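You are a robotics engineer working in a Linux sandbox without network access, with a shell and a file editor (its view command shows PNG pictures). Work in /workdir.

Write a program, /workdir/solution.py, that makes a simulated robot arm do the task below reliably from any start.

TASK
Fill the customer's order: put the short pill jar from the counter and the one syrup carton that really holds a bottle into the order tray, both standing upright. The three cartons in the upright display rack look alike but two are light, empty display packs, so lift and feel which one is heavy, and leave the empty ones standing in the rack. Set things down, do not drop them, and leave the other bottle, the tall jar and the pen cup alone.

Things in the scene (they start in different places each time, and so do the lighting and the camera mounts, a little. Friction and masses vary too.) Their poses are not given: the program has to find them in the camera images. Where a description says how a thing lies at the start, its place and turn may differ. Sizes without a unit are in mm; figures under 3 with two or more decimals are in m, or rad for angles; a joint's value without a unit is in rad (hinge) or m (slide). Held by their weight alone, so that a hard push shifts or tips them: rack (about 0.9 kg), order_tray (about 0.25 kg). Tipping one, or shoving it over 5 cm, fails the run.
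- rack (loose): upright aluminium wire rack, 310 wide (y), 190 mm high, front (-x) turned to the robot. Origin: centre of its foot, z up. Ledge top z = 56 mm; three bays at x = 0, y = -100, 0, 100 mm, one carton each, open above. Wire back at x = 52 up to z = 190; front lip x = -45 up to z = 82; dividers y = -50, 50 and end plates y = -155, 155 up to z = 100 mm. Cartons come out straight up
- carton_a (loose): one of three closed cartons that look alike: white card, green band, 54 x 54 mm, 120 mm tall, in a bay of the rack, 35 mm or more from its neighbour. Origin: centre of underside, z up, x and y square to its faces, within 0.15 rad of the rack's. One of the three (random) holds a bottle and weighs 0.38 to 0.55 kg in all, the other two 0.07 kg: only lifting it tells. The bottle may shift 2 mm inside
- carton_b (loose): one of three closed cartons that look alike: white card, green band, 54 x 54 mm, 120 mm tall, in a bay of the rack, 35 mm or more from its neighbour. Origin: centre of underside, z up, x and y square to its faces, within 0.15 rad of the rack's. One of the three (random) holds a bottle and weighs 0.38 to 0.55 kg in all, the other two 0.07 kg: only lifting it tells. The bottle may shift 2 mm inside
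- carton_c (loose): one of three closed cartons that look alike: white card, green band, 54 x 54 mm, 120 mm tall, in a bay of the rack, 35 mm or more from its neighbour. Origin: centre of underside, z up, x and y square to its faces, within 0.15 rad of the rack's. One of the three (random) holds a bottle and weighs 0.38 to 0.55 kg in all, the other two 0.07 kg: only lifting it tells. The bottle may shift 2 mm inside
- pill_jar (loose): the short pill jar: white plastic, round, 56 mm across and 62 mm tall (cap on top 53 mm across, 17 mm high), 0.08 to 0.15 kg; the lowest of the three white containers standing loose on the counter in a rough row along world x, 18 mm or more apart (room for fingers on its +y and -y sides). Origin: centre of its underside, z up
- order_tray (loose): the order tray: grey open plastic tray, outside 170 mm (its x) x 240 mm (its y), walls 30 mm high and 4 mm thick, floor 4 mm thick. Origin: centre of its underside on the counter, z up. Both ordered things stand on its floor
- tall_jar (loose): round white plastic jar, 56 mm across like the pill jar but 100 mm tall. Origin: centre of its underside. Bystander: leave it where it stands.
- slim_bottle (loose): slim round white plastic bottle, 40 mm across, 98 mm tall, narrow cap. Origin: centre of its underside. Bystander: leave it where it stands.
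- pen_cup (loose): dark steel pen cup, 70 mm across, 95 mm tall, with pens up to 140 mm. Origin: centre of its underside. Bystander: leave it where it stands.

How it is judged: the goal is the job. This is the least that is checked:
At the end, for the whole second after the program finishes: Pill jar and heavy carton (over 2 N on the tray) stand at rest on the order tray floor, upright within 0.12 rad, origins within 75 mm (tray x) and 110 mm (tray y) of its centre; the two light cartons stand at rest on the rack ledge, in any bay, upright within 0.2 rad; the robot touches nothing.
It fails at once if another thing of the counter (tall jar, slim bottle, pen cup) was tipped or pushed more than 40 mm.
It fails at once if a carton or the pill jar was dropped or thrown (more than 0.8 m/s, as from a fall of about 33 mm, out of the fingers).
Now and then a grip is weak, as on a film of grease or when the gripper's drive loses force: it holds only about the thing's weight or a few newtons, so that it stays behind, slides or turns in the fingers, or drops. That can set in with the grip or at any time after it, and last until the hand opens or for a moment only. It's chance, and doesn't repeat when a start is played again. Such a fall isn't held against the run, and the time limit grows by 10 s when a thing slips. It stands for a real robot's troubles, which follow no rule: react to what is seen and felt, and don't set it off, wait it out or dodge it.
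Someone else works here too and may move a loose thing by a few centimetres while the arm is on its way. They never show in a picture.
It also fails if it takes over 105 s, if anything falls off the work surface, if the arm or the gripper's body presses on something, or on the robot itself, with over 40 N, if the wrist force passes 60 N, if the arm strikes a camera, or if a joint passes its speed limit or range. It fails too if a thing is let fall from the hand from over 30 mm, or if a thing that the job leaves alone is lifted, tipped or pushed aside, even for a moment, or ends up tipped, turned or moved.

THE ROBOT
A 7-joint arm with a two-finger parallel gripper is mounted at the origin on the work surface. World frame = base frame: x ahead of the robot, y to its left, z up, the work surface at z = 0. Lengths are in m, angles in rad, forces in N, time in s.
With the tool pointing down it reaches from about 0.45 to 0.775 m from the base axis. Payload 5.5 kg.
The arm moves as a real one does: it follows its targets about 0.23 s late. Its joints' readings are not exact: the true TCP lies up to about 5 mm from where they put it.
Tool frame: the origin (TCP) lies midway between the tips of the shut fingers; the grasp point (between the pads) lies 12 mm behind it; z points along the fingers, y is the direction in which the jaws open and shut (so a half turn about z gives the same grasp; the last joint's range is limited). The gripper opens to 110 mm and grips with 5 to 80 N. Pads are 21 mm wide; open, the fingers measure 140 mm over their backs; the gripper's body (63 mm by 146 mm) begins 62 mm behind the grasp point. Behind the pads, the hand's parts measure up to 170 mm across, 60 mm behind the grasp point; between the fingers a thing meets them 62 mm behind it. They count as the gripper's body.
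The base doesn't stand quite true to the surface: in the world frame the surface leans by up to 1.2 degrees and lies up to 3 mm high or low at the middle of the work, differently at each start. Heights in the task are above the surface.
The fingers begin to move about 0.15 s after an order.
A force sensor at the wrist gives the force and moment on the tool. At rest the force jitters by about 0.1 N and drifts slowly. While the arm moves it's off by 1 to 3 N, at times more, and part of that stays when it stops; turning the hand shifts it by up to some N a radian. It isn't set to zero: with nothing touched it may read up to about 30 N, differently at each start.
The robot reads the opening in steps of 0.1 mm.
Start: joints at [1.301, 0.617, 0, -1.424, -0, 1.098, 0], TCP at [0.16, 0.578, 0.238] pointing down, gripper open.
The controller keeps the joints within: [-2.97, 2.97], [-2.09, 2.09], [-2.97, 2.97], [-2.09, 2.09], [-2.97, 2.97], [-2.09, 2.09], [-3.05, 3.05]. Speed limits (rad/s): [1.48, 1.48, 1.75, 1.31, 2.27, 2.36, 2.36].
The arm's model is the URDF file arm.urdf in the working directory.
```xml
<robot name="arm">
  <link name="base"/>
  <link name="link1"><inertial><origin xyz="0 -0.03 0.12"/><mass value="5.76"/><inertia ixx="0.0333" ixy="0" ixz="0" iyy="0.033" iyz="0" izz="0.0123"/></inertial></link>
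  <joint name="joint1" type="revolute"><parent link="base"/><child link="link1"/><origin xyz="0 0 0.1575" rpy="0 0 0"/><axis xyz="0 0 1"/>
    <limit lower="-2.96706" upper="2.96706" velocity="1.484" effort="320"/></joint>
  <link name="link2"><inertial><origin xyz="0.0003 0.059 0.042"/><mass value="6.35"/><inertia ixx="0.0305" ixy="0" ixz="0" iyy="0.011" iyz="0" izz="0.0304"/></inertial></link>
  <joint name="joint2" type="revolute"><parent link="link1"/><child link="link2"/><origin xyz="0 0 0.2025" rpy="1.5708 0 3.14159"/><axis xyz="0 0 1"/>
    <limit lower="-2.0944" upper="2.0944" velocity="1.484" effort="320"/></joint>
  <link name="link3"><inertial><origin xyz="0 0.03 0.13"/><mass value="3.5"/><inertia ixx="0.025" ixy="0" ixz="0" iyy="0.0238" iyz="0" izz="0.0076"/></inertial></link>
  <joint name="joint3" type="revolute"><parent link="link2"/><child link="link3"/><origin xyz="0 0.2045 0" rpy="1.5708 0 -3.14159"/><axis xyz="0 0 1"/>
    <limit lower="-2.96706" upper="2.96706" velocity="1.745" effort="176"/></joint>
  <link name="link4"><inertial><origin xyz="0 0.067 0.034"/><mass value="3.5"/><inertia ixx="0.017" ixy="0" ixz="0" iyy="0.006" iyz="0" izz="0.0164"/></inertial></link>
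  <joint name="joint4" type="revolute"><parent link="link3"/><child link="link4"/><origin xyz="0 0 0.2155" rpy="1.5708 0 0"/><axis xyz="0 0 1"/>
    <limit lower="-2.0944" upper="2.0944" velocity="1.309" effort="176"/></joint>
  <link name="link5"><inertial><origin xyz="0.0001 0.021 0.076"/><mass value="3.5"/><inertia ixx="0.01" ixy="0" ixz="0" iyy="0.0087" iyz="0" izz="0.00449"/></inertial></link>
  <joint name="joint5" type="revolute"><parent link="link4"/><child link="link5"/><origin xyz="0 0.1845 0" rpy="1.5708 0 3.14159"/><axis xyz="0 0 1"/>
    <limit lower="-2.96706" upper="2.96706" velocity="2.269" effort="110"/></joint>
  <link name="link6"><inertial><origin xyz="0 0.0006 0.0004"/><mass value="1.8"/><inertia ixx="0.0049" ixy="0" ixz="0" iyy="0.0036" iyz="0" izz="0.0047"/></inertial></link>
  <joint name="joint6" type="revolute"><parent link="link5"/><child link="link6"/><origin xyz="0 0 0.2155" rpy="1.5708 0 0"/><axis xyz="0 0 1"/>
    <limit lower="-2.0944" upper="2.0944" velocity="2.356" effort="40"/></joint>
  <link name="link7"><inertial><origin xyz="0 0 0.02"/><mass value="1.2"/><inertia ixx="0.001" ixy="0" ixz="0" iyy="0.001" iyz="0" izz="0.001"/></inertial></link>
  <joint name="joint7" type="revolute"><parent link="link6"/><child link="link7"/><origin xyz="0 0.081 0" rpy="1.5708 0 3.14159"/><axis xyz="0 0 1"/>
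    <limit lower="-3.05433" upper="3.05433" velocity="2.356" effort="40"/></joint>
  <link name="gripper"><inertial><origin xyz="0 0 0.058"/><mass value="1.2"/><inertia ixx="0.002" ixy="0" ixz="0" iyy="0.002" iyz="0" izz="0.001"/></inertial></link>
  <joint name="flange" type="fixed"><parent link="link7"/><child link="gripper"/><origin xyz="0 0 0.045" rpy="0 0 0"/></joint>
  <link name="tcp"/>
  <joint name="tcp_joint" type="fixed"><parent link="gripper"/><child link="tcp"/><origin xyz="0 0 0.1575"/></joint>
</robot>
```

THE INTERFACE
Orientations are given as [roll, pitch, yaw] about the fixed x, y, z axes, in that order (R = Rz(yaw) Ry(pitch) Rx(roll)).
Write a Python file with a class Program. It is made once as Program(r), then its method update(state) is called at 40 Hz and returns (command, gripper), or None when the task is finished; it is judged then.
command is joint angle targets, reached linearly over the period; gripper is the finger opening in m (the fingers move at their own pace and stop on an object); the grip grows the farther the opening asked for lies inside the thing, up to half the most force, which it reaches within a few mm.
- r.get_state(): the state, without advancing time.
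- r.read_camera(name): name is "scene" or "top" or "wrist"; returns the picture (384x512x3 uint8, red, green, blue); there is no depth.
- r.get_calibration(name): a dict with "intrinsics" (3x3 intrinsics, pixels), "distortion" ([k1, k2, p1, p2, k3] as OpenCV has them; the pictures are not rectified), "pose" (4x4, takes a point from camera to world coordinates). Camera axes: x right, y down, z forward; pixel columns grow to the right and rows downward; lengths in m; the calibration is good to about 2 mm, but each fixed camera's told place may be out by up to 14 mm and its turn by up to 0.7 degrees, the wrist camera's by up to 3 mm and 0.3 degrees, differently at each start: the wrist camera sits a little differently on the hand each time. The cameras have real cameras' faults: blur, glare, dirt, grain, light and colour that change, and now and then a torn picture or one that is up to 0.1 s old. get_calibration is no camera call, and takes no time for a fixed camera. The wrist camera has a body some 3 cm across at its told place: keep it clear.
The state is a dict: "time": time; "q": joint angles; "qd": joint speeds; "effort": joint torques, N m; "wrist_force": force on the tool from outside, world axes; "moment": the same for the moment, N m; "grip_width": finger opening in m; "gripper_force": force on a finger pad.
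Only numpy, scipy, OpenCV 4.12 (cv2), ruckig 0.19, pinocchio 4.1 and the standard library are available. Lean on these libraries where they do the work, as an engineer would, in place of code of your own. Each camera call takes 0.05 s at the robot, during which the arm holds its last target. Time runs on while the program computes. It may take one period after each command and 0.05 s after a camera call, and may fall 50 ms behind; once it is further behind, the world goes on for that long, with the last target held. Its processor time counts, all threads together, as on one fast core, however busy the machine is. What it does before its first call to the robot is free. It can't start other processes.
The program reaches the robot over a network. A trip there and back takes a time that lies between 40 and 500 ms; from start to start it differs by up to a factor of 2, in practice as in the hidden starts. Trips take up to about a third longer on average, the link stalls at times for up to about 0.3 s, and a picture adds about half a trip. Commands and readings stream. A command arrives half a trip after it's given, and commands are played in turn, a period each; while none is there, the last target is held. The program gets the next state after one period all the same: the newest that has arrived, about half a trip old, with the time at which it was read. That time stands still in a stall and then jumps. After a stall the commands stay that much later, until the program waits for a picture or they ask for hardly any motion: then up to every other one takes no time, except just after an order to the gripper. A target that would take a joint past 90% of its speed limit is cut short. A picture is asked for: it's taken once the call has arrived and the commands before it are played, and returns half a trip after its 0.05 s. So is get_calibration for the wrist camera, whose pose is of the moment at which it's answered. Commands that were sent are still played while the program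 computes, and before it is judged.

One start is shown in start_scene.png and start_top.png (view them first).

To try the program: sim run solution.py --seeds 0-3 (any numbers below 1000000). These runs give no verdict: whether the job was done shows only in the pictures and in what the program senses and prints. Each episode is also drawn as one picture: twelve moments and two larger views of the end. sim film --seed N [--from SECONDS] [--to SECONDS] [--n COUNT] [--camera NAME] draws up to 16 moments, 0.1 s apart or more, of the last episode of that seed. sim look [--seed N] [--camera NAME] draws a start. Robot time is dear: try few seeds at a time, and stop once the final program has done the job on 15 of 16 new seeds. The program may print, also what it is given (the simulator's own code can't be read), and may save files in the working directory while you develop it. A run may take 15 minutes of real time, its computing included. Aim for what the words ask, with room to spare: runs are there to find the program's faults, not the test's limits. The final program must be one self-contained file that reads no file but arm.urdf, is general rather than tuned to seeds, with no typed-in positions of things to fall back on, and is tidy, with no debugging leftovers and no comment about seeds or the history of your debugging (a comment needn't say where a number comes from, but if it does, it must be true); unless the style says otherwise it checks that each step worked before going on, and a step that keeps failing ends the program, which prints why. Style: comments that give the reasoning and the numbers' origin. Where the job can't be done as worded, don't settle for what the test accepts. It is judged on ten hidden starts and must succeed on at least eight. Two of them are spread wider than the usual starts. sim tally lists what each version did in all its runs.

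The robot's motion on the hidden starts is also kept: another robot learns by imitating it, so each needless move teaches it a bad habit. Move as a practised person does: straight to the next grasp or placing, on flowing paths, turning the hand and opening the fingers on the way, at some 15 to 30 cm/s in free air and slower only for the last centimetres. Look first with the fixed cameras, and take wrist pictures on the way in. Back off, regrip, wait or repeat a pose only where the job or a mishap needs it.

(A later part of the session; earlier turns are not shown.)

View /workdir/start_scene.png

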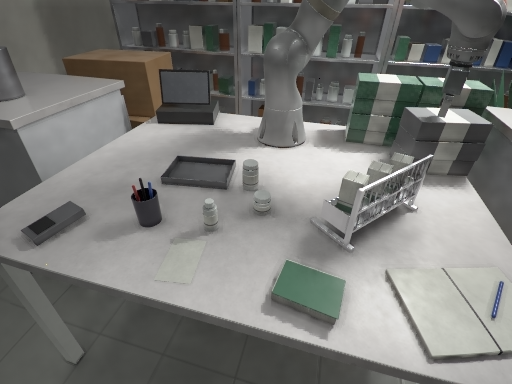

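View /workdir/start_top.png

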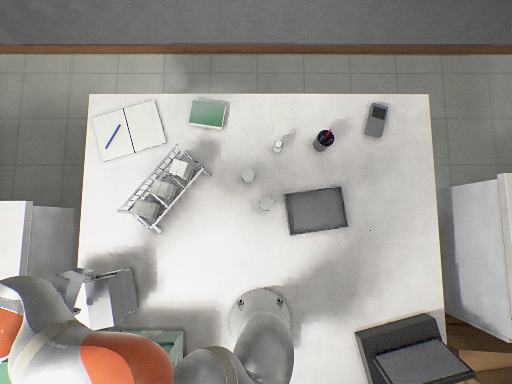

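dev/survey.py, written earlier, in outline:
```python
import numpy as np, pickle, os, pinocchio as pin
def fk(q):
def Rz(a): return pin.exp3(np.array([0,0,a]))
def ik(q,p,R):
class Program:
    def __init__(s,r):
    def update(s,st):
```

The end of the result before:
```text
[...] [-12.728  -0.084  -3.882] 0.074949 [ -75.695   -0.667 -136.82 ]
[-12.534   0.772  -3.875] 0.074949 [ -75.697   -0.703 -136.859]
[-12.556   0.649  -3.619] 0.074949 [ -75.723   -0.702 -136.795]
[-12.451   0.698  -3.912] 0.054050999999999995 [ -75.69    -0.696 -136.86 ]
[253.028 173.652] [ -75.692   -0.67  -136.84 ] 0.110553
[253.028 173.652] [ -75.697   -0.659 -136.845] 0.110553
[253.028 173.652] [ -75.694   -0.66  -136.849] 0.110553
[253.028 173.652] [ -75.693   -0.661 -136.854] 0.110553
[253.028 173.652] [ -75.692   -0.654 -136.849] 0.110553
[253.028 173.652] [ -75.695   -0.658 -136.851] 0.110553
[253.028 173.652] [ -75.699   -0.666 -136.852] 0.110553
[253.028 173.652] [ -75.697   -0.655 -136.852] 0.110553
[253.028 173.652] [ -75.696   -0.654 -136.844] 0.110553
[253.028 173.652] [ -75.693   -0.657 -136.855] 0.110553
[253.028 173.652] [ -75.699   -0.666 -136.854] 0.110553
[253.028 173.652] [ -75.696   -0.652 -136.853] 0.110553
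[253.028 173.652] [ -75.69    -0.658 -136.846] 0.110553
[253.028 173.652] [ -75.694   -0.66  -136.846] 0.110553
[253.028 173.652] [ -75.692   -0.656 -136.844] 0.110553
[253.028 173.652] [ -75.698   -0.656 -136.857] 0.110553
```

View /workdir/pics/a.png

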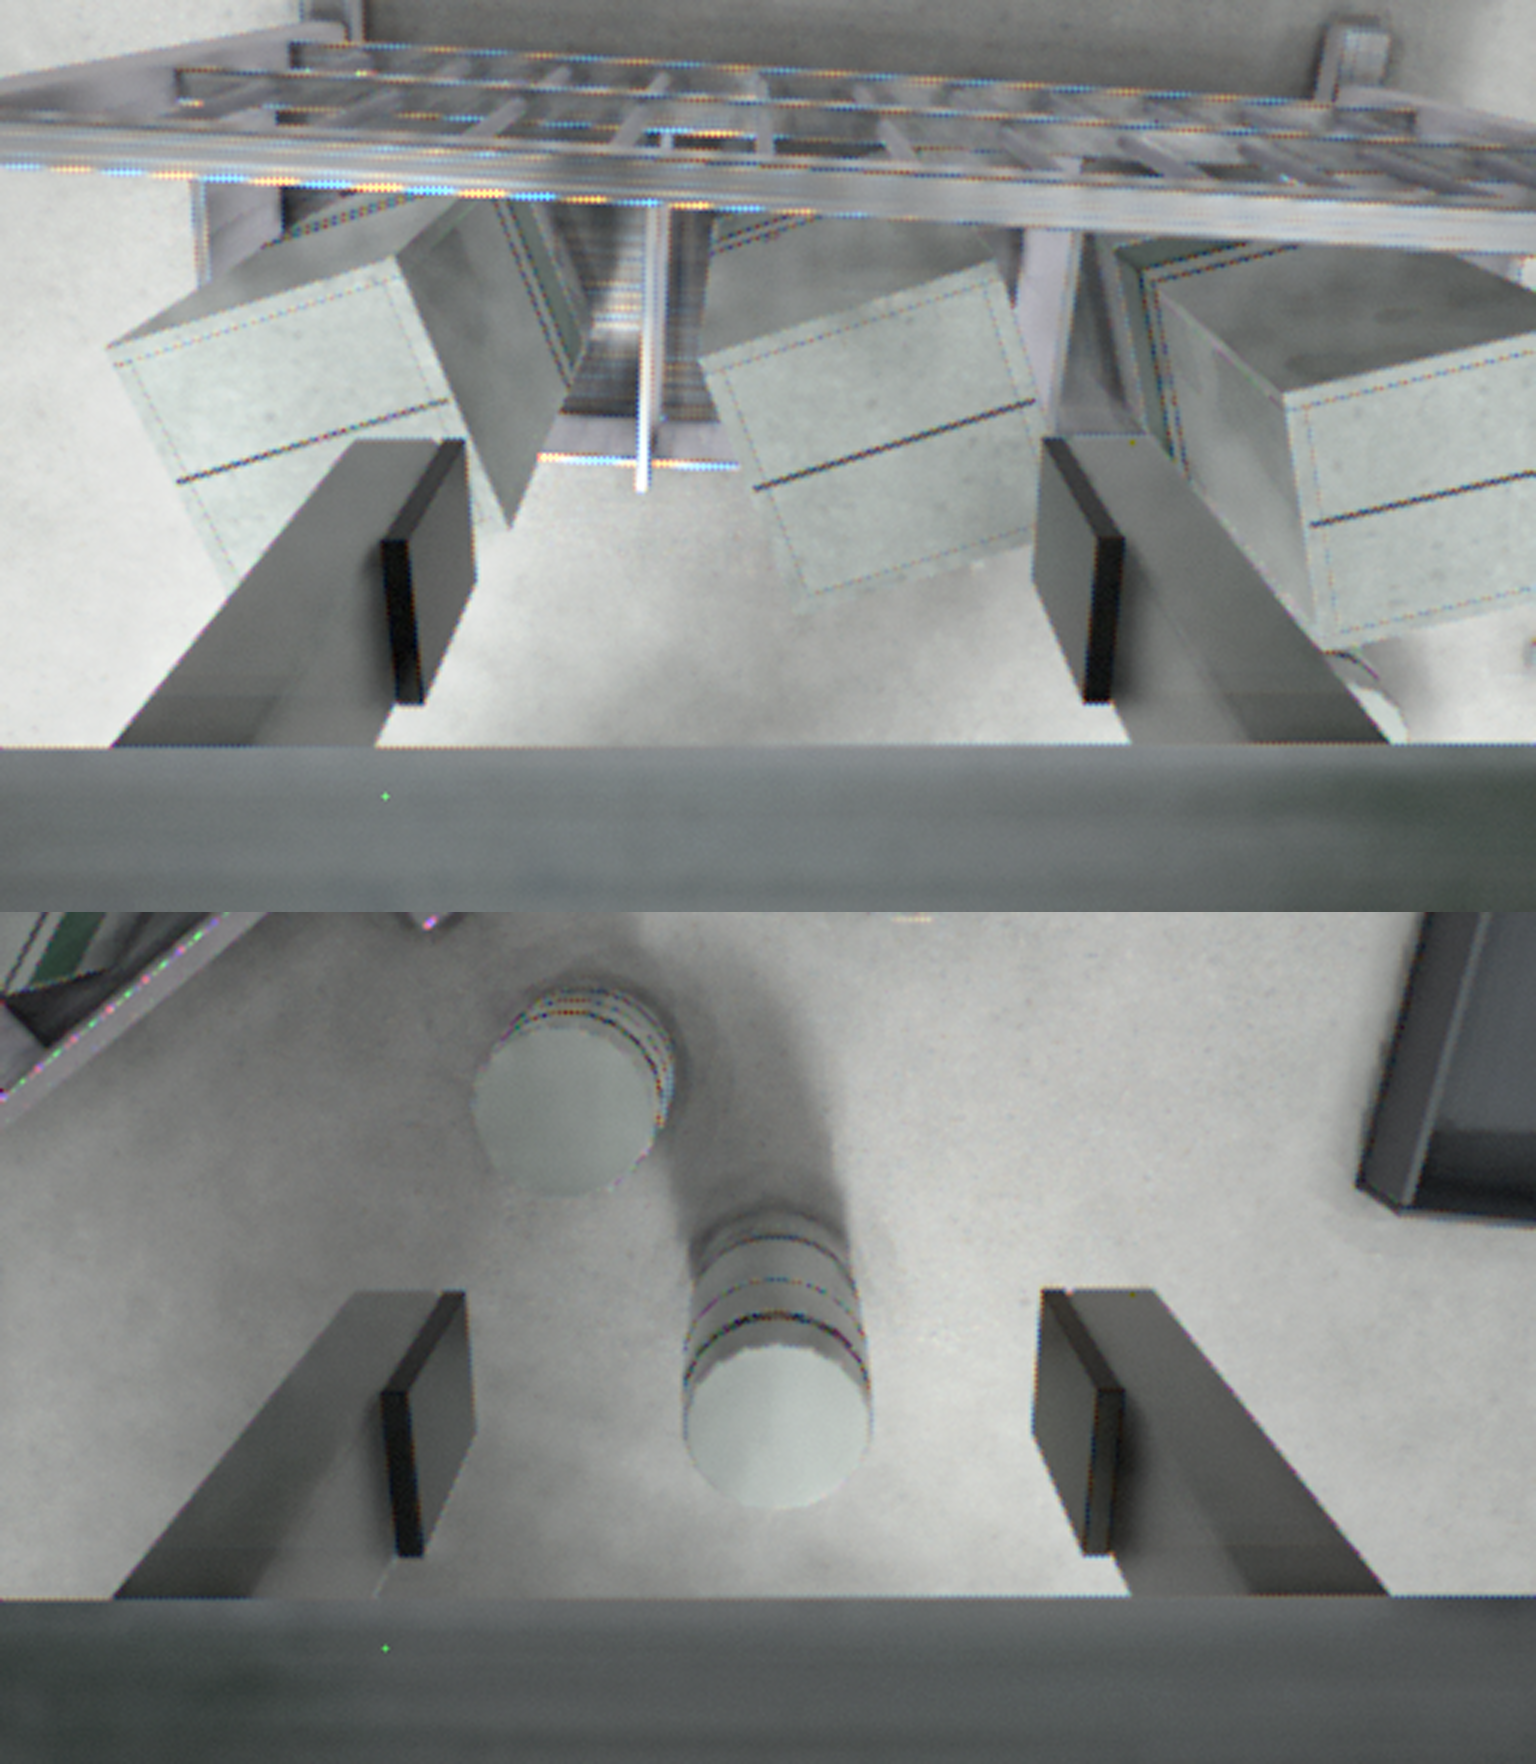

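```bash
cd /workdir; cat > dev/an2.py <<'E'
import pickle,cv2,numpy as np,sys
sys.path.insert(0,"dev"); from survey import fk
np.set_printoptions(precision=2,suppress=True,linewidth=150)
ims=[pickle.load(open(f"data/g{k}.pkl","rb"))["wrist"][0][190:] for k in range(16)]
cv2.imwrite("pics/a.png",np.vstack([np.hstack(ims[i:i+3]) for i in range(0,15,3)])[...,::-1])
log,p=pickle.load(open("data/s1.pkl","rb"))
im,st,cal,_=p[3]; T=np.linalg.inv(fk(st["q"]))@cal["pose"]; K=cal["intrinsics"]
def hit(u,v,ax,val):
    d=T[:3,:3]@np.linalg.solve(K,[u,v,1]); return (T[:3,3]+d*(val-T[ax,3])/d[ax])*1000
f=lambda x,y:((x+.5)/3-.5,(y-912+.5)/3-.5+100)
for n,(x,y),s in [("tipnear",(465,1293),1),("tipfar",(476,1432),1),("heelnear",(407,1392),1),("heelfar",(423,1556),1),("tipnear",(1042,1290),-1),("tipfar",(1032,1430),-1),("heelnear",(1098,1390),-1),("heelfar",(1084,1555),-1)]:
    print(n,hit(*f(x,y),1,s*.0375))
print(hit(*f(355,1292),2,0),hit(*f(1155,1290),2,0),hit(*f(768,1598),0,-.0315),hit(*f(768,1598),2,-.074))
z=[]
for k in (2,13,10,7):
    d=pickle.load(open(f"data/g{k}.pkl","rb")); z.append(cv2.resize(d["scene"][0][140:270,190:290],None,fx=4,fy=4,interpolation=cv2.INTER_CUBIC))
z2=[]
for k in (2,13,10,7):
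    d=pickle.load(open(f"data/g{k}.pkl","rb")); z2.append(cv2.resize(d["top"][0][120:230,110:310],None,fx=4,fy=4,interpolation=cv2.INTER_CUBIC))
cv2.imwrite("pics/b.png",np.vstack([np.hstack(z),np.hstack(z2[:2]),np.hstack(z2[2:])])[...,::-1])
E
python3 dev/an2.py
```

View /workdir/pics/a.png

View /workdir/pics/b.png

```text
tipnear [-11.98  37.5    2.43]
tipfar [ 8.32 37.5   2.38]
heelnear [-12.2   37.5  -23.53]
heelfar [  8.55  37.5  -23.56]
tipnear [-11.53 -37.5    4.31]
tipfar [  9.02 -37.5    4.02]
heelnear [-11.73 -37.5  -22.28]
heelfar [  9.02 -37.5  -22.76]
[-13.23  50.79   0.  ] [-13.49 -50.7    0.  ] [-31.5   -1.11 -81.15] [-25.83  -1.16 -74.  ]
```

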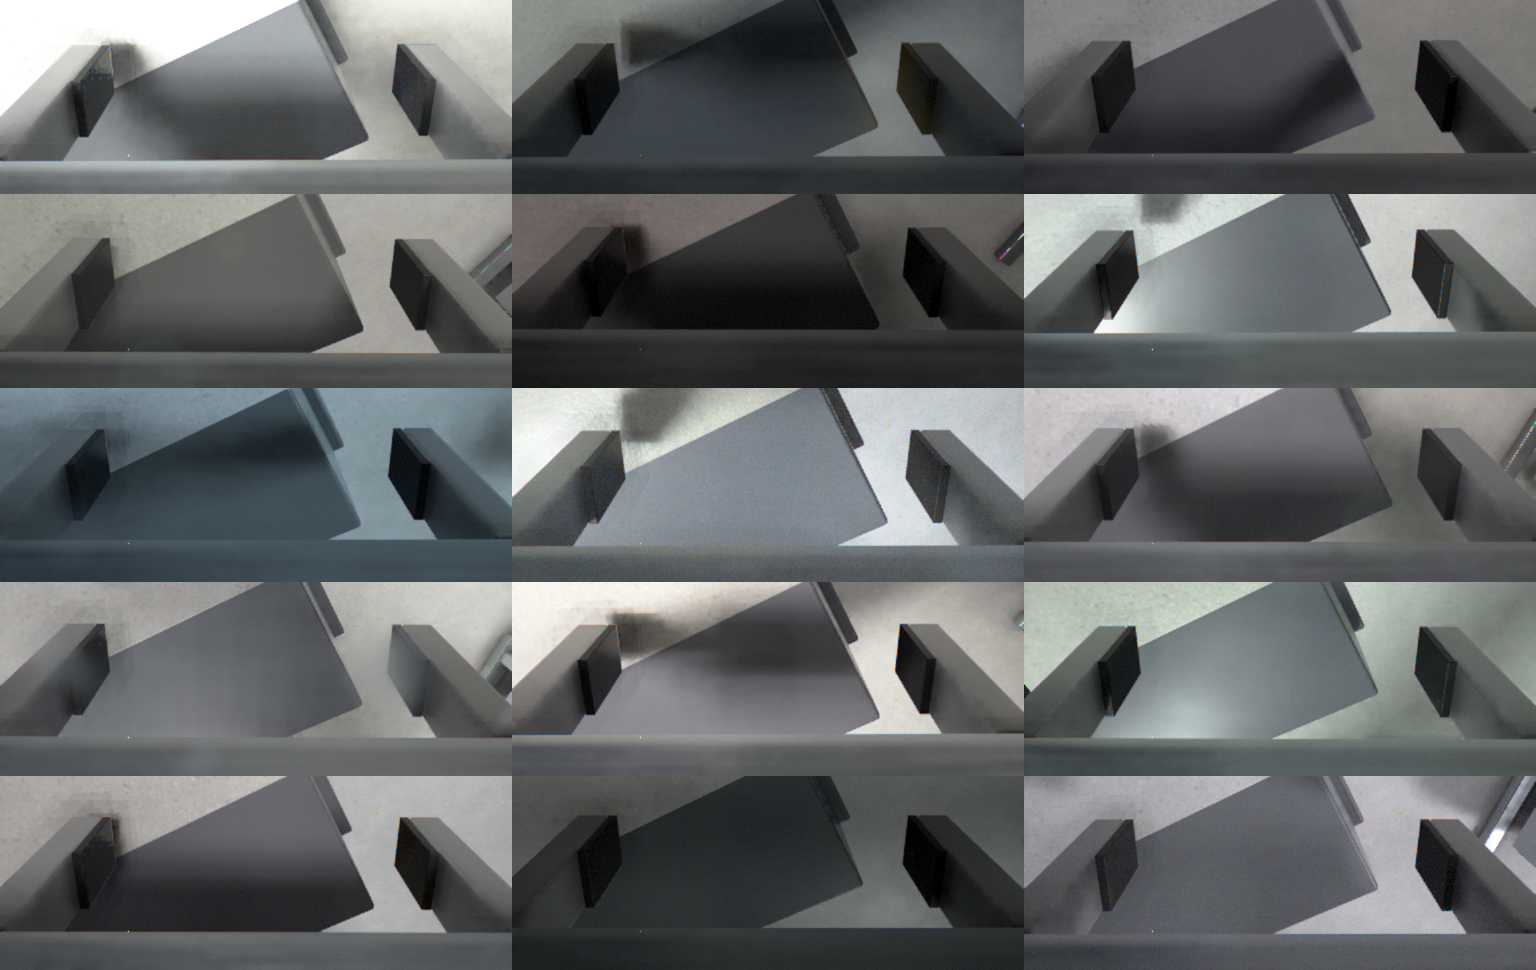

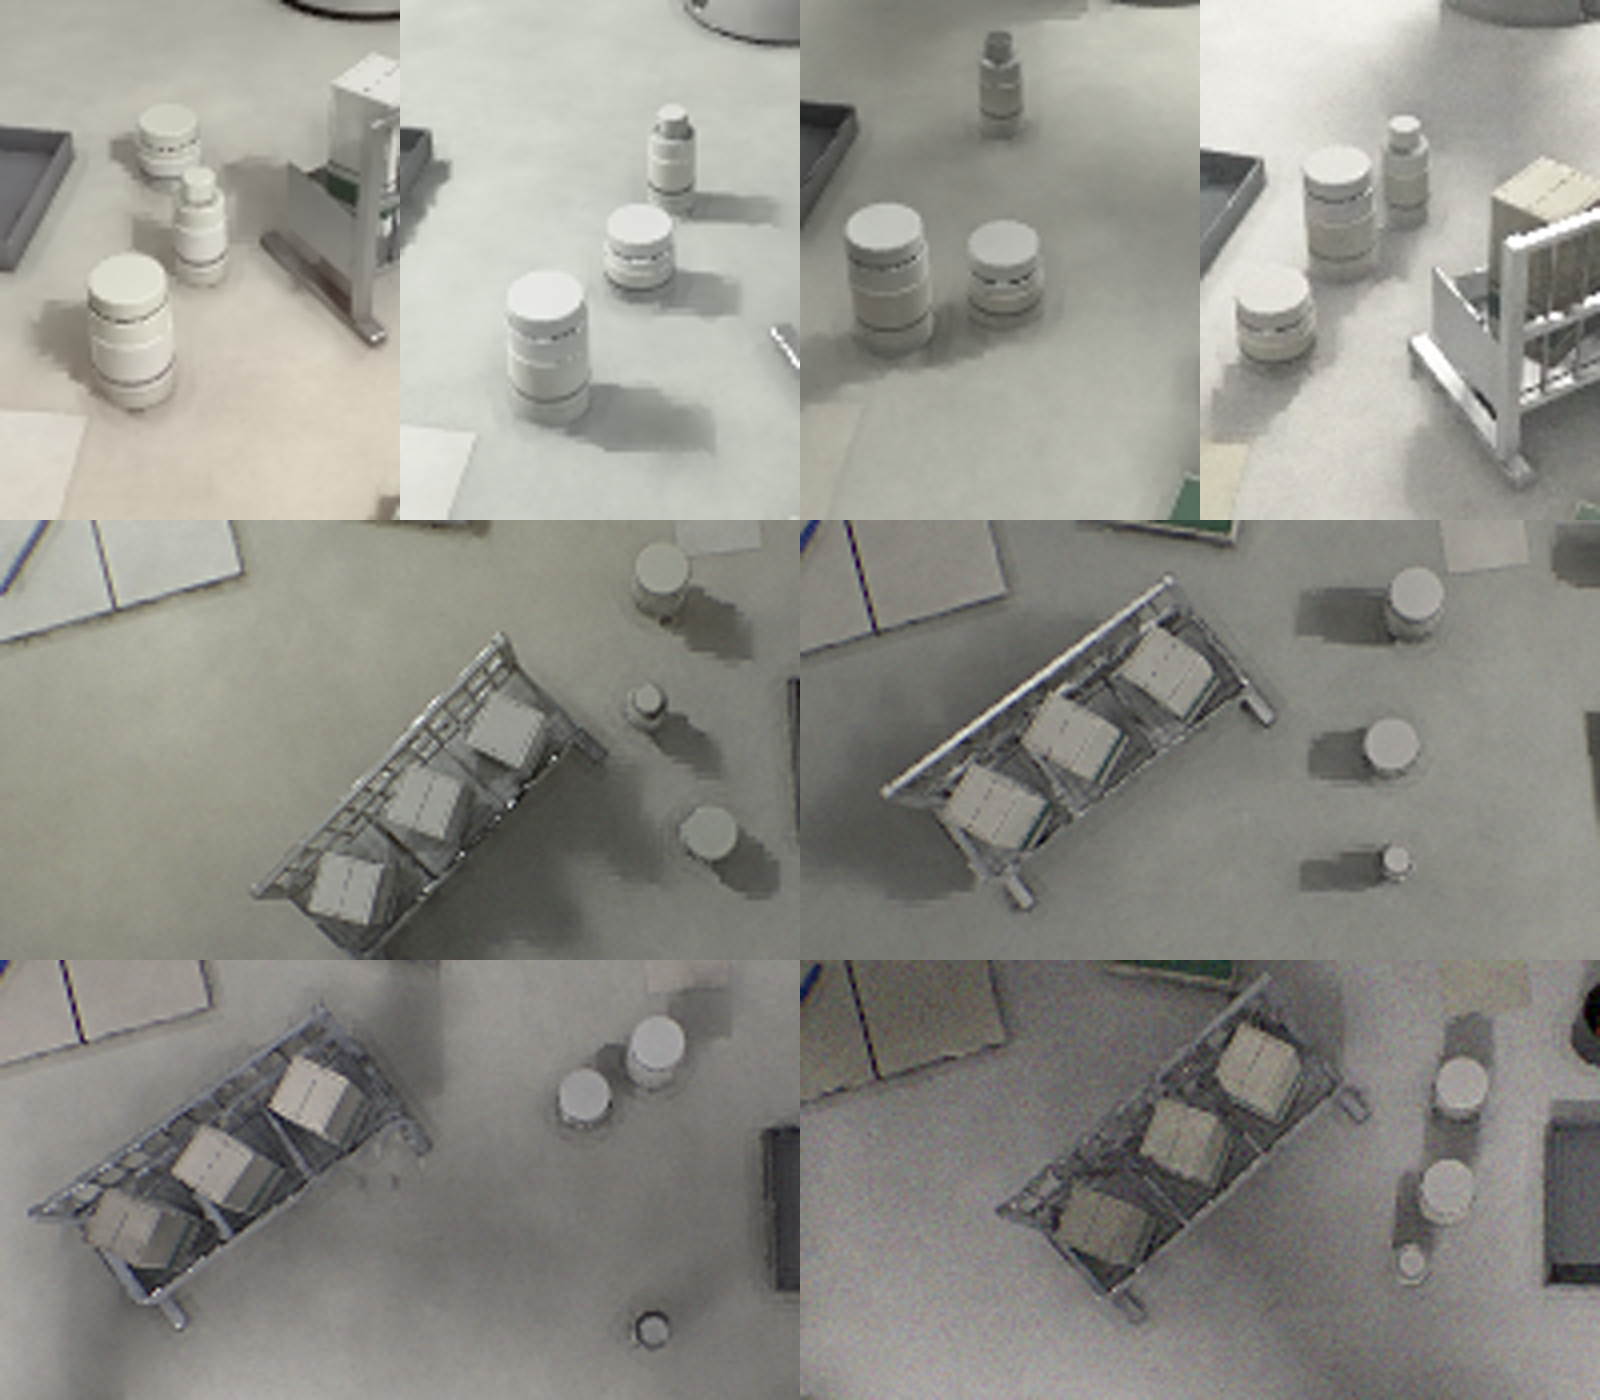

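```bash
cd /workdir; cat > dev/vis.py <<'E'
import cv2
import numpy as np
from scipy.optimize import minimize
cv2.setNumThreads(1)

def rot_z(a):
    c, s = np.cos(a), np.sin(a)
    return np.array([[c, -s, 0], [s, c, 0], [0, 0, 1]])

def line(a, b, n):
    a, b = np.array(a, float), np.array(b, float)
    u = (np.arange(n)[:, None] + 0.5) / n
    return np.hstack([a + u * (b - a), np.tile((b - a) / np.linalg.norm(b - a), (n, 1))])

def rectangle(hx, hy, z, n):
    c = [(hx, hy, z), (-hx, hy, z), (-hx, -hy, z), (hx, -hy, z)]
    return np.vstack([line(c[i - 1], c[i], n) for i in range(4)])

def arc(radius, z, n, middle=0.0, half=np.pi):
    a = middle + half * (2 * (np.arange(n) + 0.5) / n - 1)
    c, s = np.cos(a), np.sin(a)
    return np.c_[radius * c, radius * s, np.full(n, z), -s, c, np.zeros(n)]

def grid(centre, reach, step):
    u = np.arange(-reach, reach + step / 2, step)
    x, y = np.meshgrid(u, u)
    return np.asarray(centre) + np.c_[x.ravel(), y.ravel(), np.zeros(x.size)]

class View:
    def __init__(self, picture, K, dist, pose, sigma=0.8):
        self.K=K
        grey = cv2.cvtColor(picture, cv2.COLOR_RGB2GRAY).astype(np.float32)
        if np.any(dist):
            maps = cv2.initUndistortRectifyMap(K, dist, None, K, grey.shape[::-1], cv2.CV_32FC1)
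            grey = cv2.remap(grey, *maps, cv2.INTER_CUBIC, borderMode=cv2.BORDER_REPLICATE)
        self.grey = cv2.GaussianBlur(np.log(np.maximum(grey, 0) + 20), (0, 0), sigma)
        gx = cv2.Sobel(self.grey, cv2.CV_32F, 1, 0) / 8
        gy = cv2.Sobel(self.grey, cv2.CV_32F, 0, 1) / 8
        size = cv2.magnitude(gx, gy) + 1e-6
        noise = max(3 * float(np.median(size[::4, ::4])), 0.004)
        gain = 1 / (size * (size + noise))
        self.field = cv2.merge([(gx * gx - gy * gy) * gain, 2 * gx * gy * gain])
        self.sharp = self.field * np.sqrt(1 + size / noise)[..., None]
        self.place(pose)
    def place(self, pose):
        self.pose=pose
        self.eye = pose[:3, 3]
        self.A = self.K @ pose[:3, :3].T
    def project(self, p):
        h = (p - self.eye) @ self.A.T
        return h[..., :2] / h[..., 2:]
    def blurred(self, s):
        return cv2.GaussianBlur(self.field, (0, 0), s)
    def match(self, field, model, places, R=np.eye(3)):
        places = np.atleast_2d(places)
        p, t = model[:, :3] @ R.T, model[:, 3:] @ R.T
        middle = places.mean(0) + p
        d = self.project(middle + 1e-3 * t) - self.project(middle)
        a = 2 * np.arctan2(d[:, 1], d[:, 0])
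        want = -np.c_[np.cos(a), np.sin(a)].astype(np.float32) / len(p)
        hp = (p @ self.A.T).T.astype(np.float32)
        hc = ((places - self.eye) @ self.A.T).T.astype(np.float32)
        u, v, w = (hc[i][:, None] + hp[i] for i in range(3))
        seen = cv2.remap(field, u / w, v / w, cv2.INTER_LINEAR)
        return seen.reshape(len(places), -1) @ want.ravel()
    def search(self, model, places, yaws, blur):
        field = self.blurred(blur)
        s = np.array([self.match(field, model, places, rot_z(a)) for a in yaws])
        i, j = np.unravel_index(s.argmax(), s.shape)
        return places[j], yaws[i], float(s[i, j])

def rack_model():
    return np.vstack([line((.052,-.155,.19),(.052,.155,.19),14), line((-.045,-.155,.082),(-.045,.155,.082),12)]
      +[line((-.045,y,.1),(.05,y,.1),4) for y in (-.155,-.05,.05,.155)]
      +[line((.052,y,.1),(.052,y,.19),3) for y in (-.155,.155)]
      +[line((-.08,y,.008),(-.04,y,.008),2) for y in (-.155,.155)])
TRAY=rectangle(.085,.12,.03,10)
def jar_model(h,r,rc,eye):
    b=np.arctan2(eye[1],eye[0]); 
    sides=[line((r*np.cos(b+s),r*np.sin(b+s),0.003),(r*np.cos(b+s),r*np.sin(b+s),h-.02),int(h/.012)) for s in (-np.pi/2,np.pi/2)]
    return np.vstack([arc(rc,h,20),arc(rc,h-.017,8,b,1.2),arc(r,0,6,b,1.2),arc(r,.016,6,b,1.2)]+sides)
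def reach_grid(step):
    g=grid((0,0,0),.85,step); r=np.hypot(g[:,0],g[:,1])
    return g[(r>.38)&(r<.85)&(g[:,0]>.3)]
E
cat > dev/t1.py <<'E'
import sys,pickle,time; sys.path.insert(0,"dev"); from vis import *
np.set_printoptions(precision=3,suppress=True,linewidth=150)
def draw(im,v,m,p,yaw,col,s=2):
    for u in v.project(p+m[:,:3]@rot_z(yaw).T): cv2.circle(im,tuple(int(x) for x in (u+.5)*s),1,col,-1)
outs=[]
for k in range(16):
    d=pickle.load(open(f"data/g{k}.pkl","rb")); t0=time.process_time()
    V={n:View(d[n][0],d[n+"_cal"]["intrinsics"],d[n+"_cal"]["distortion"],d[n+"_cal"]["pose"]) for n in ("top","scene")}
    top,sc=V["top"],V["scene"]
    G=reach_grid(.012); res={}
    for n,m,yaws in (("rack",rack_model(),np.arange(-.6,1.7,.08)),("tray",TRAY,np.arange(-1.57,1.57,.08))):
        p,a,s0=top.search(m,G,yaws,1.5)
        p,a,s=top.search(m,grid(p,.012,.003),a+np.arange(-.08,.09,.02),.7)
        p2,a2,s2=sc.search(m,grid(p,.04,.004),a+np.array([-.03,0,.03]),.7)
        res[n]=(m,p,a,p2,a2)
        print(k,n,p[:2],"%.2f %.2f %.2f"%(a,s0,s),(p2-p)[:2],"%.2f %.2f"%(a2-a,s2))
    G=reach_grid(.004)
    loc=(G-res["rack"][1])@rot_z(res["rack"][2]); G=G[(abs(loc[:,0])>.08)|(abs(loc[:,1])>.18)]
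    G=G[np.abs(G[:,1])<.35]
    s=np.concatenate([top.match(top.field,arc(.0265,.08,24),g) for g in np.array_split(G,4)]); c=[]
    for i in range(5):
        j=s.argmax(); c.append(G[j]); print("   ",G[j][:2],"%.2f"%s[j],end=""); s[np.linalg.norm(G-G[j],axis=1)<.045]=-1
    print("  t",time.process_time()-t0)
    im={n:cv2.resize(cv2.undistort(d[n][0],V[n].K,d[n+"_cal"]["distortion"]),None,fx=2,fy=2)[...,::-1].copy() for n in V}
    for m,p,a,p2,a2 in res.values(): draw(im["top"],top,m,p,a,(0,0,255)); draw(im["scene"],sc,m,p2,a2,(0,0,255))
    for i,p in enumerate(c): draw(im["top"],top,arc(.0265,.08,12),p,0,(0,255,0) if i<2 else (255,0,0))
    outs.append(np.hstack([im["top"][200:500,200:800],im["scene"][250:550,150:900]]))
cv2.imwrite("pics/a.png",np.vstack([outs[i] for i in (0,1,6,9,11,12)]))
E
python3 dev/t1.py
```

View /workdir/pics/a.png

```text
0 rack [0.821 0.236] -0.00 0.27 0.34 [ 0.032 -0.004] -0.03 0.11
0 tray [ 0.596 -0.373] 0.05 0.68 0.82 [-0.02  -0.008] 0.03 0.54
    [ 0.646 -0.138] 0.72    [ 0.442 -0.018] 0.69    [ 0.77  -0.262] 0.51    [ 0.666 -0.186] 0.51    [0.526 0.286] 0.47  t 0.2837447580000001
1 rack [0.506 0.248] 0.98 0.34 0.49 [ 0.036 -0.02 ] 0.00 0.35
1 tray [ 0.476 -0.382] 0.19 0.66 0.81 [ 0.032 -0.004] 0.03 0.67
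    [ 0.71  -0.202] 0.60    [ 0.51  -0.126] 0.44    [ 0.566 -0.046] 0.36    [ 0.666 -0.018] 0.36    [ 0.754 -0.246] 0.35  t 0.17474073499999987
2 rack [0.467 0.161] 0.86 0.31 0.42 [-0.008  0.016] 0.03 0.26
2 tray [ 0.533 -0.337] 0.05 0.60 0.73 [0.028 0.04 ] 0.03 0.51
    [ 0.462 -0.106] 0.67    [ 0.722 -0.054] 0.59    [ 0.706 -0.29 ] 0.55    [ 0.422 -0.146] 0.54    [ 0.494 -0.066] 0.44  t 0.15977174399999994
3 rack [0.497 0.269] 0.64 0.29 0.47 [-0.012  0.016] 0.03 0.25
3 tray [ 0.383 -0.247] -0.15 0.58 0.75 [0.016 0.032] 0.03 0.67
    [ 0.666 -0.122] 0.56    [ 0.458 -0.018] 0.54    [ 0.746 -0.318] 0.49    [ 0.65 -0.17] 0.47    [ 0.714 -0.282] 0.40  t 0.15478262999999992
4 rack [0.809 0.23 ] -0.00 0.29 0.35 [ 0.    -0.028] 0.03 0.08
4 tray [ 0.482 -0.37 ] -0.21 0.73 0.83 [ 0.016 -0.008] 0.03 0.55
    [ 0.558 -0.102] 0.68    [ 0.734 -0.25 ] 0.51    [ 0.51  -0.022] 0.49    [0.602 0.258] 0.47    [ 0.566 -0.15 ] 0.45  t 0.13837916700000008
5 rack [0.575 0.26 ] 0.62 0.34 0.47 [-0.036 -0.004] 0.00 0.25
5 tray [ 0.575 -0.331] -0.13 0.65 0.80 [-0.004 -0.016] 0.03 0.65
    [0.546 0.05 ] 0.69    [ 0.47  -0.006] 0.61    [ 0.738 -0.346] 0.46    [0.594 0.058] 0.40    [ 0.614 -0.038] 0.40  t 0.16201802500000007
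6 rack [0.593 0.317] 0.68 0.34 0.46 [-0.02   0.008] 0.03 0.33
6 tray [ 0.539 -0.343] 0.03 0.68 0.78 [0.02  0.016] -0.03 0.61
    [ 0.774 -0.29 ] 0.57    [ 0.702 -0.102] 0.55    [ 0.486 -0.122] 0.49    [ 0.538 -0.106] 0.46    [0.794 0.266] 0.39  t 0.15140415800000007
7 rack [0.587 0.185] 0.74 0.28 0.38 [ 0.008 -0.004] 0.03 0.39
7 tray [ 0.554 -0.289] -0.01 0.59 0.74 [0.008 0.004] 0.03 0.63
    [ 0.666 -0.078] 0.62    [ 0.562 -0.066] 0.52    [ 0.738 -0.242] 0.44    [ 0.714 -0.086] 0.39    [ 0.618 -0.07 ] 0.34  t 0.158822523
8 rack [0.539 0.32 ] 0.90 0.27 0.39 [-0.02   0.004] -0.03 0.28
8 tray [ 0.566 -0.43 ] -0.17 0.57 0.70 [-0.008 -0.   ] 0.00 0.59
    [ 0.766 -0.234] 0.54    [ 0.574 -0.062] 0.48    [0.498 0.038] 0.44    [ 0.722 -0.21 ] 0.39    [ 0.586 -0.114] 0.35  t 0.15758027200000013
9 rack [0.479 0.23 ] 0.92 0.33 0.42 [0.024 0.012] 0.03 0.24
9 tray [ 0.401 -0.307] -0.03 0.62 0.75 [ 0.004 -0.008] 0.00 0.71
    [ 0.698 -0.334] 0.51    [ 0.502 -0.134] 0.50    [ 0.534 -0.098] 0.48    [0.582 0.026] 0.42    [ 0.67  -0.034] 0.40  t 0.15251192800000002
10 rack [0.44  0.587] 1.56 0.28 0.33 [ 0.04  -0.012] 0.03 0.13
10 tray [ 0.53 -0.31] 0.07 0.64 0.78 [0.012 0.012] 0.03 0.62
    [ 0.682 -0.07 ] 0.73    [ 0.63  -0.002] 0.66    [ 0.734 -0.302] 0.50    [0.622 0.274] 0.48    [ 0.718 -0.114] 0.44  t 0.158360391
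11 rack [0.623 0.152] 0.60 0.31 0.42 [ 0.024 -0.004] 0.00 0.27
11 tray [ 0.419 -0.355] -0.09 0.59 0.64 [ 0.008 -0.02 ] -0.03 0.70
    [ 0.694 -0.278] 0.48    [0.594 0.038] 0.45    [ 0.458 -0.002] 0.44    [0.55  0.014] 0.40    [ 0.75  -0.242] 0.34  t 0.14711299299999991
12 rack [0.584 0.275] 0.72 0.25 0.39 [-0.012 -0.008] -0.03 0.29
12 tray [ 0.368 -0.223] -0.15 0.55 0.74 [-0.012  0.008] 0.03 0.61
    [0.67  0.022] 0.60    [ 0.75  -0.346] 0.52    [ 0.55  -0.086] 0.51    [ 0.542 -0.138] 0.39    [ 0.714 -0.314] 0.34  t 0.1492513350000002
13 rack [0.557 0.287] 0.66 0.39 0.50 [ 0.012 -0.   ] 0.03 0.25
13 tray [ 0.533 -0.325] 0.11 0.64 0.79 [ 0.012 -0.028] 0.00 0.68
    [ 0.714 -0.022] 0.74    [0.562 0.002] 0.71    [ 0.774 -0.294] 0.62    [0.546 0.058] 0.46    [ 0.746 -0.186] 0.43  t 0.14369341999999996
14 rack [0.494 0.362] 0.94 0.26 0.42 [ 0.004 -0.016] 0.03 0.22
14 tray [ 0.563 -0.295] 0.17 0.59 0.70 [ 0.028 -0.012] 0.00 0.52
    [0.522 0.062] 0.57    [ 0.746 -0.286] 0.55    [0.586 0.01 ] 0.47    [ 0.646 -0.022] 0.38    [ 0.702 -0.246] 0.33  t 0.15348716800000028
15 rack [0.512 0.227] 0.62 0.28 0.45 [ 0.008 -0.   ] 0.00 0.22
15 tray [ 0.581 -0.364] -0.09 0.68 0.78 [0.032 0.012] 0.00 0.54
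    [ 0.758 -0.326] 0.68    [ 0.722 -0.29 ] 0.49    [ 0.598 -0.046] 0.49    [ 0.442 -0.07 ] 0.47    [ 0.406 -0.022] 0.46  t 0.16139252500000012
```

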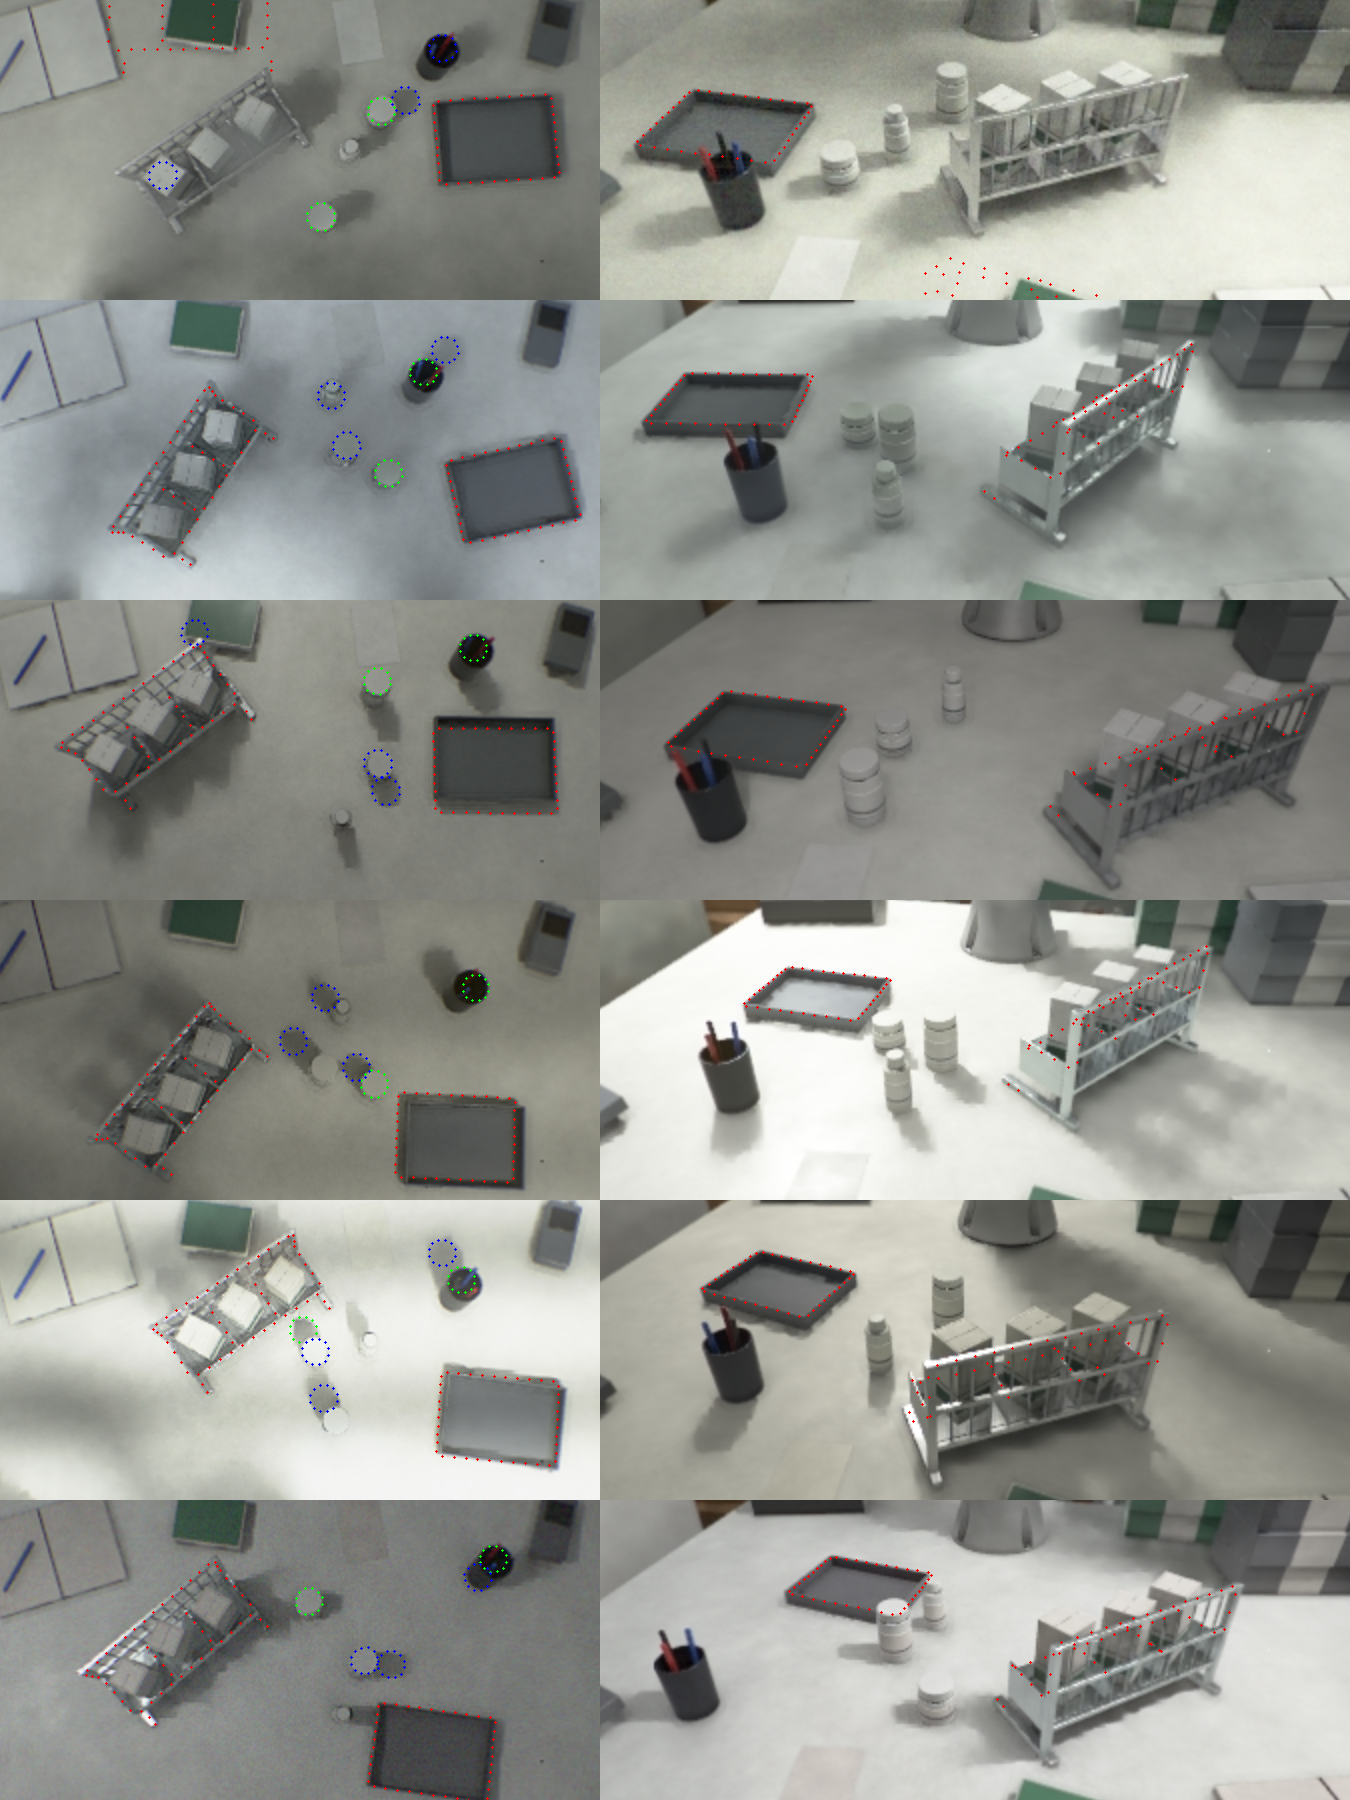

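```bash
cd /workdir; cat > dev/t2.py <<'E'
import sys,pickle,time; sys.path.insert(0,"dev"); from vis import *
acc=[[],[],[],[]]
def samp(v,P):
    u=v.project(P).astype(np.float32); g=cv2.remap(v.grey,u[...,0],u[...,1],cv2.INTER_CUBIC); return g-g.mean()
for k in (1,2,3,5,6,7,8,9,11,12,13,14,15):
    d=pickle.load(open(f"data/g{k}.pkl","rb"))
    top,sc=[View(d[n][0],d[n+"_cal"]["intrinsics"],d[n+"_cal"]["distortion"],d[n+"_cal"]["pose"],.4) for n in ("top","scene")]
    m=rack_model(); p,a,s0=top.search(m,reach_grid(.012),np.arange(.5,1.2,.08),1.5)
    p,a,s=top.search(m,grid(p,.012,.002),a+np.arange(-.08,.09,.01),.7)
    ms=np.vstack([line((.052,-.155,.19),(.052,.155,.19),14)]+[line((.052,y,.01),(.052,y,.19),8) for y in (-.155,.155)]+[line((-.08,-.155,.008),(.08,-.155,.008),8),line((-.045,-.155,.1),(.04,-.155,.1),5)])
    p2,a2,s2=sc.search(ms,grid(p,.05,.002),a+np.arange(-.04,.05,.01),1)
    Y,Z=np.meshgrid(np.arange(-.2,.2,.0005),np.arange(.22,-.02,-.0005))
    acc[0].append(samp(sc,p2+np.stack([Y*0+.052,Y,Z],-1)@rot_z(a2).T))
    acc[1].append(samp(sc,p2+np.stack([Y,Y*0-.155,Z],-1)@rot_z(a2).T))
    acc[2].append(samp(top,p+np.stack([Z-.1,-Y,Y*0+.176],-1)@rot_z(a).T))
    acc[3].append(samp(top,p+np.stack([Z-.1,-Y,Y*0+.01],-1)@rot_z(a).T))
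o=[]
for x in acc:
    im=cv2.cvtColor(cv2.normalize(np.mean(x,0),None,0,255,cv2.NORM_MINMAX).astype(np.uint8),cv2.COLOR_GRAY2BGR)
    for i in range(0,800,100):
        for j in range(40,480,100): cv2.circle(im,(i,j),2,(0,0,255),-1)
    o.append(im)
cv2.imwrite("pics/a.png",np.vstack([np.hstack(o[:2]),np.hstack(o[2:])]))
E
python3 dev/t2.py
```

View /workdir/pics/a.png

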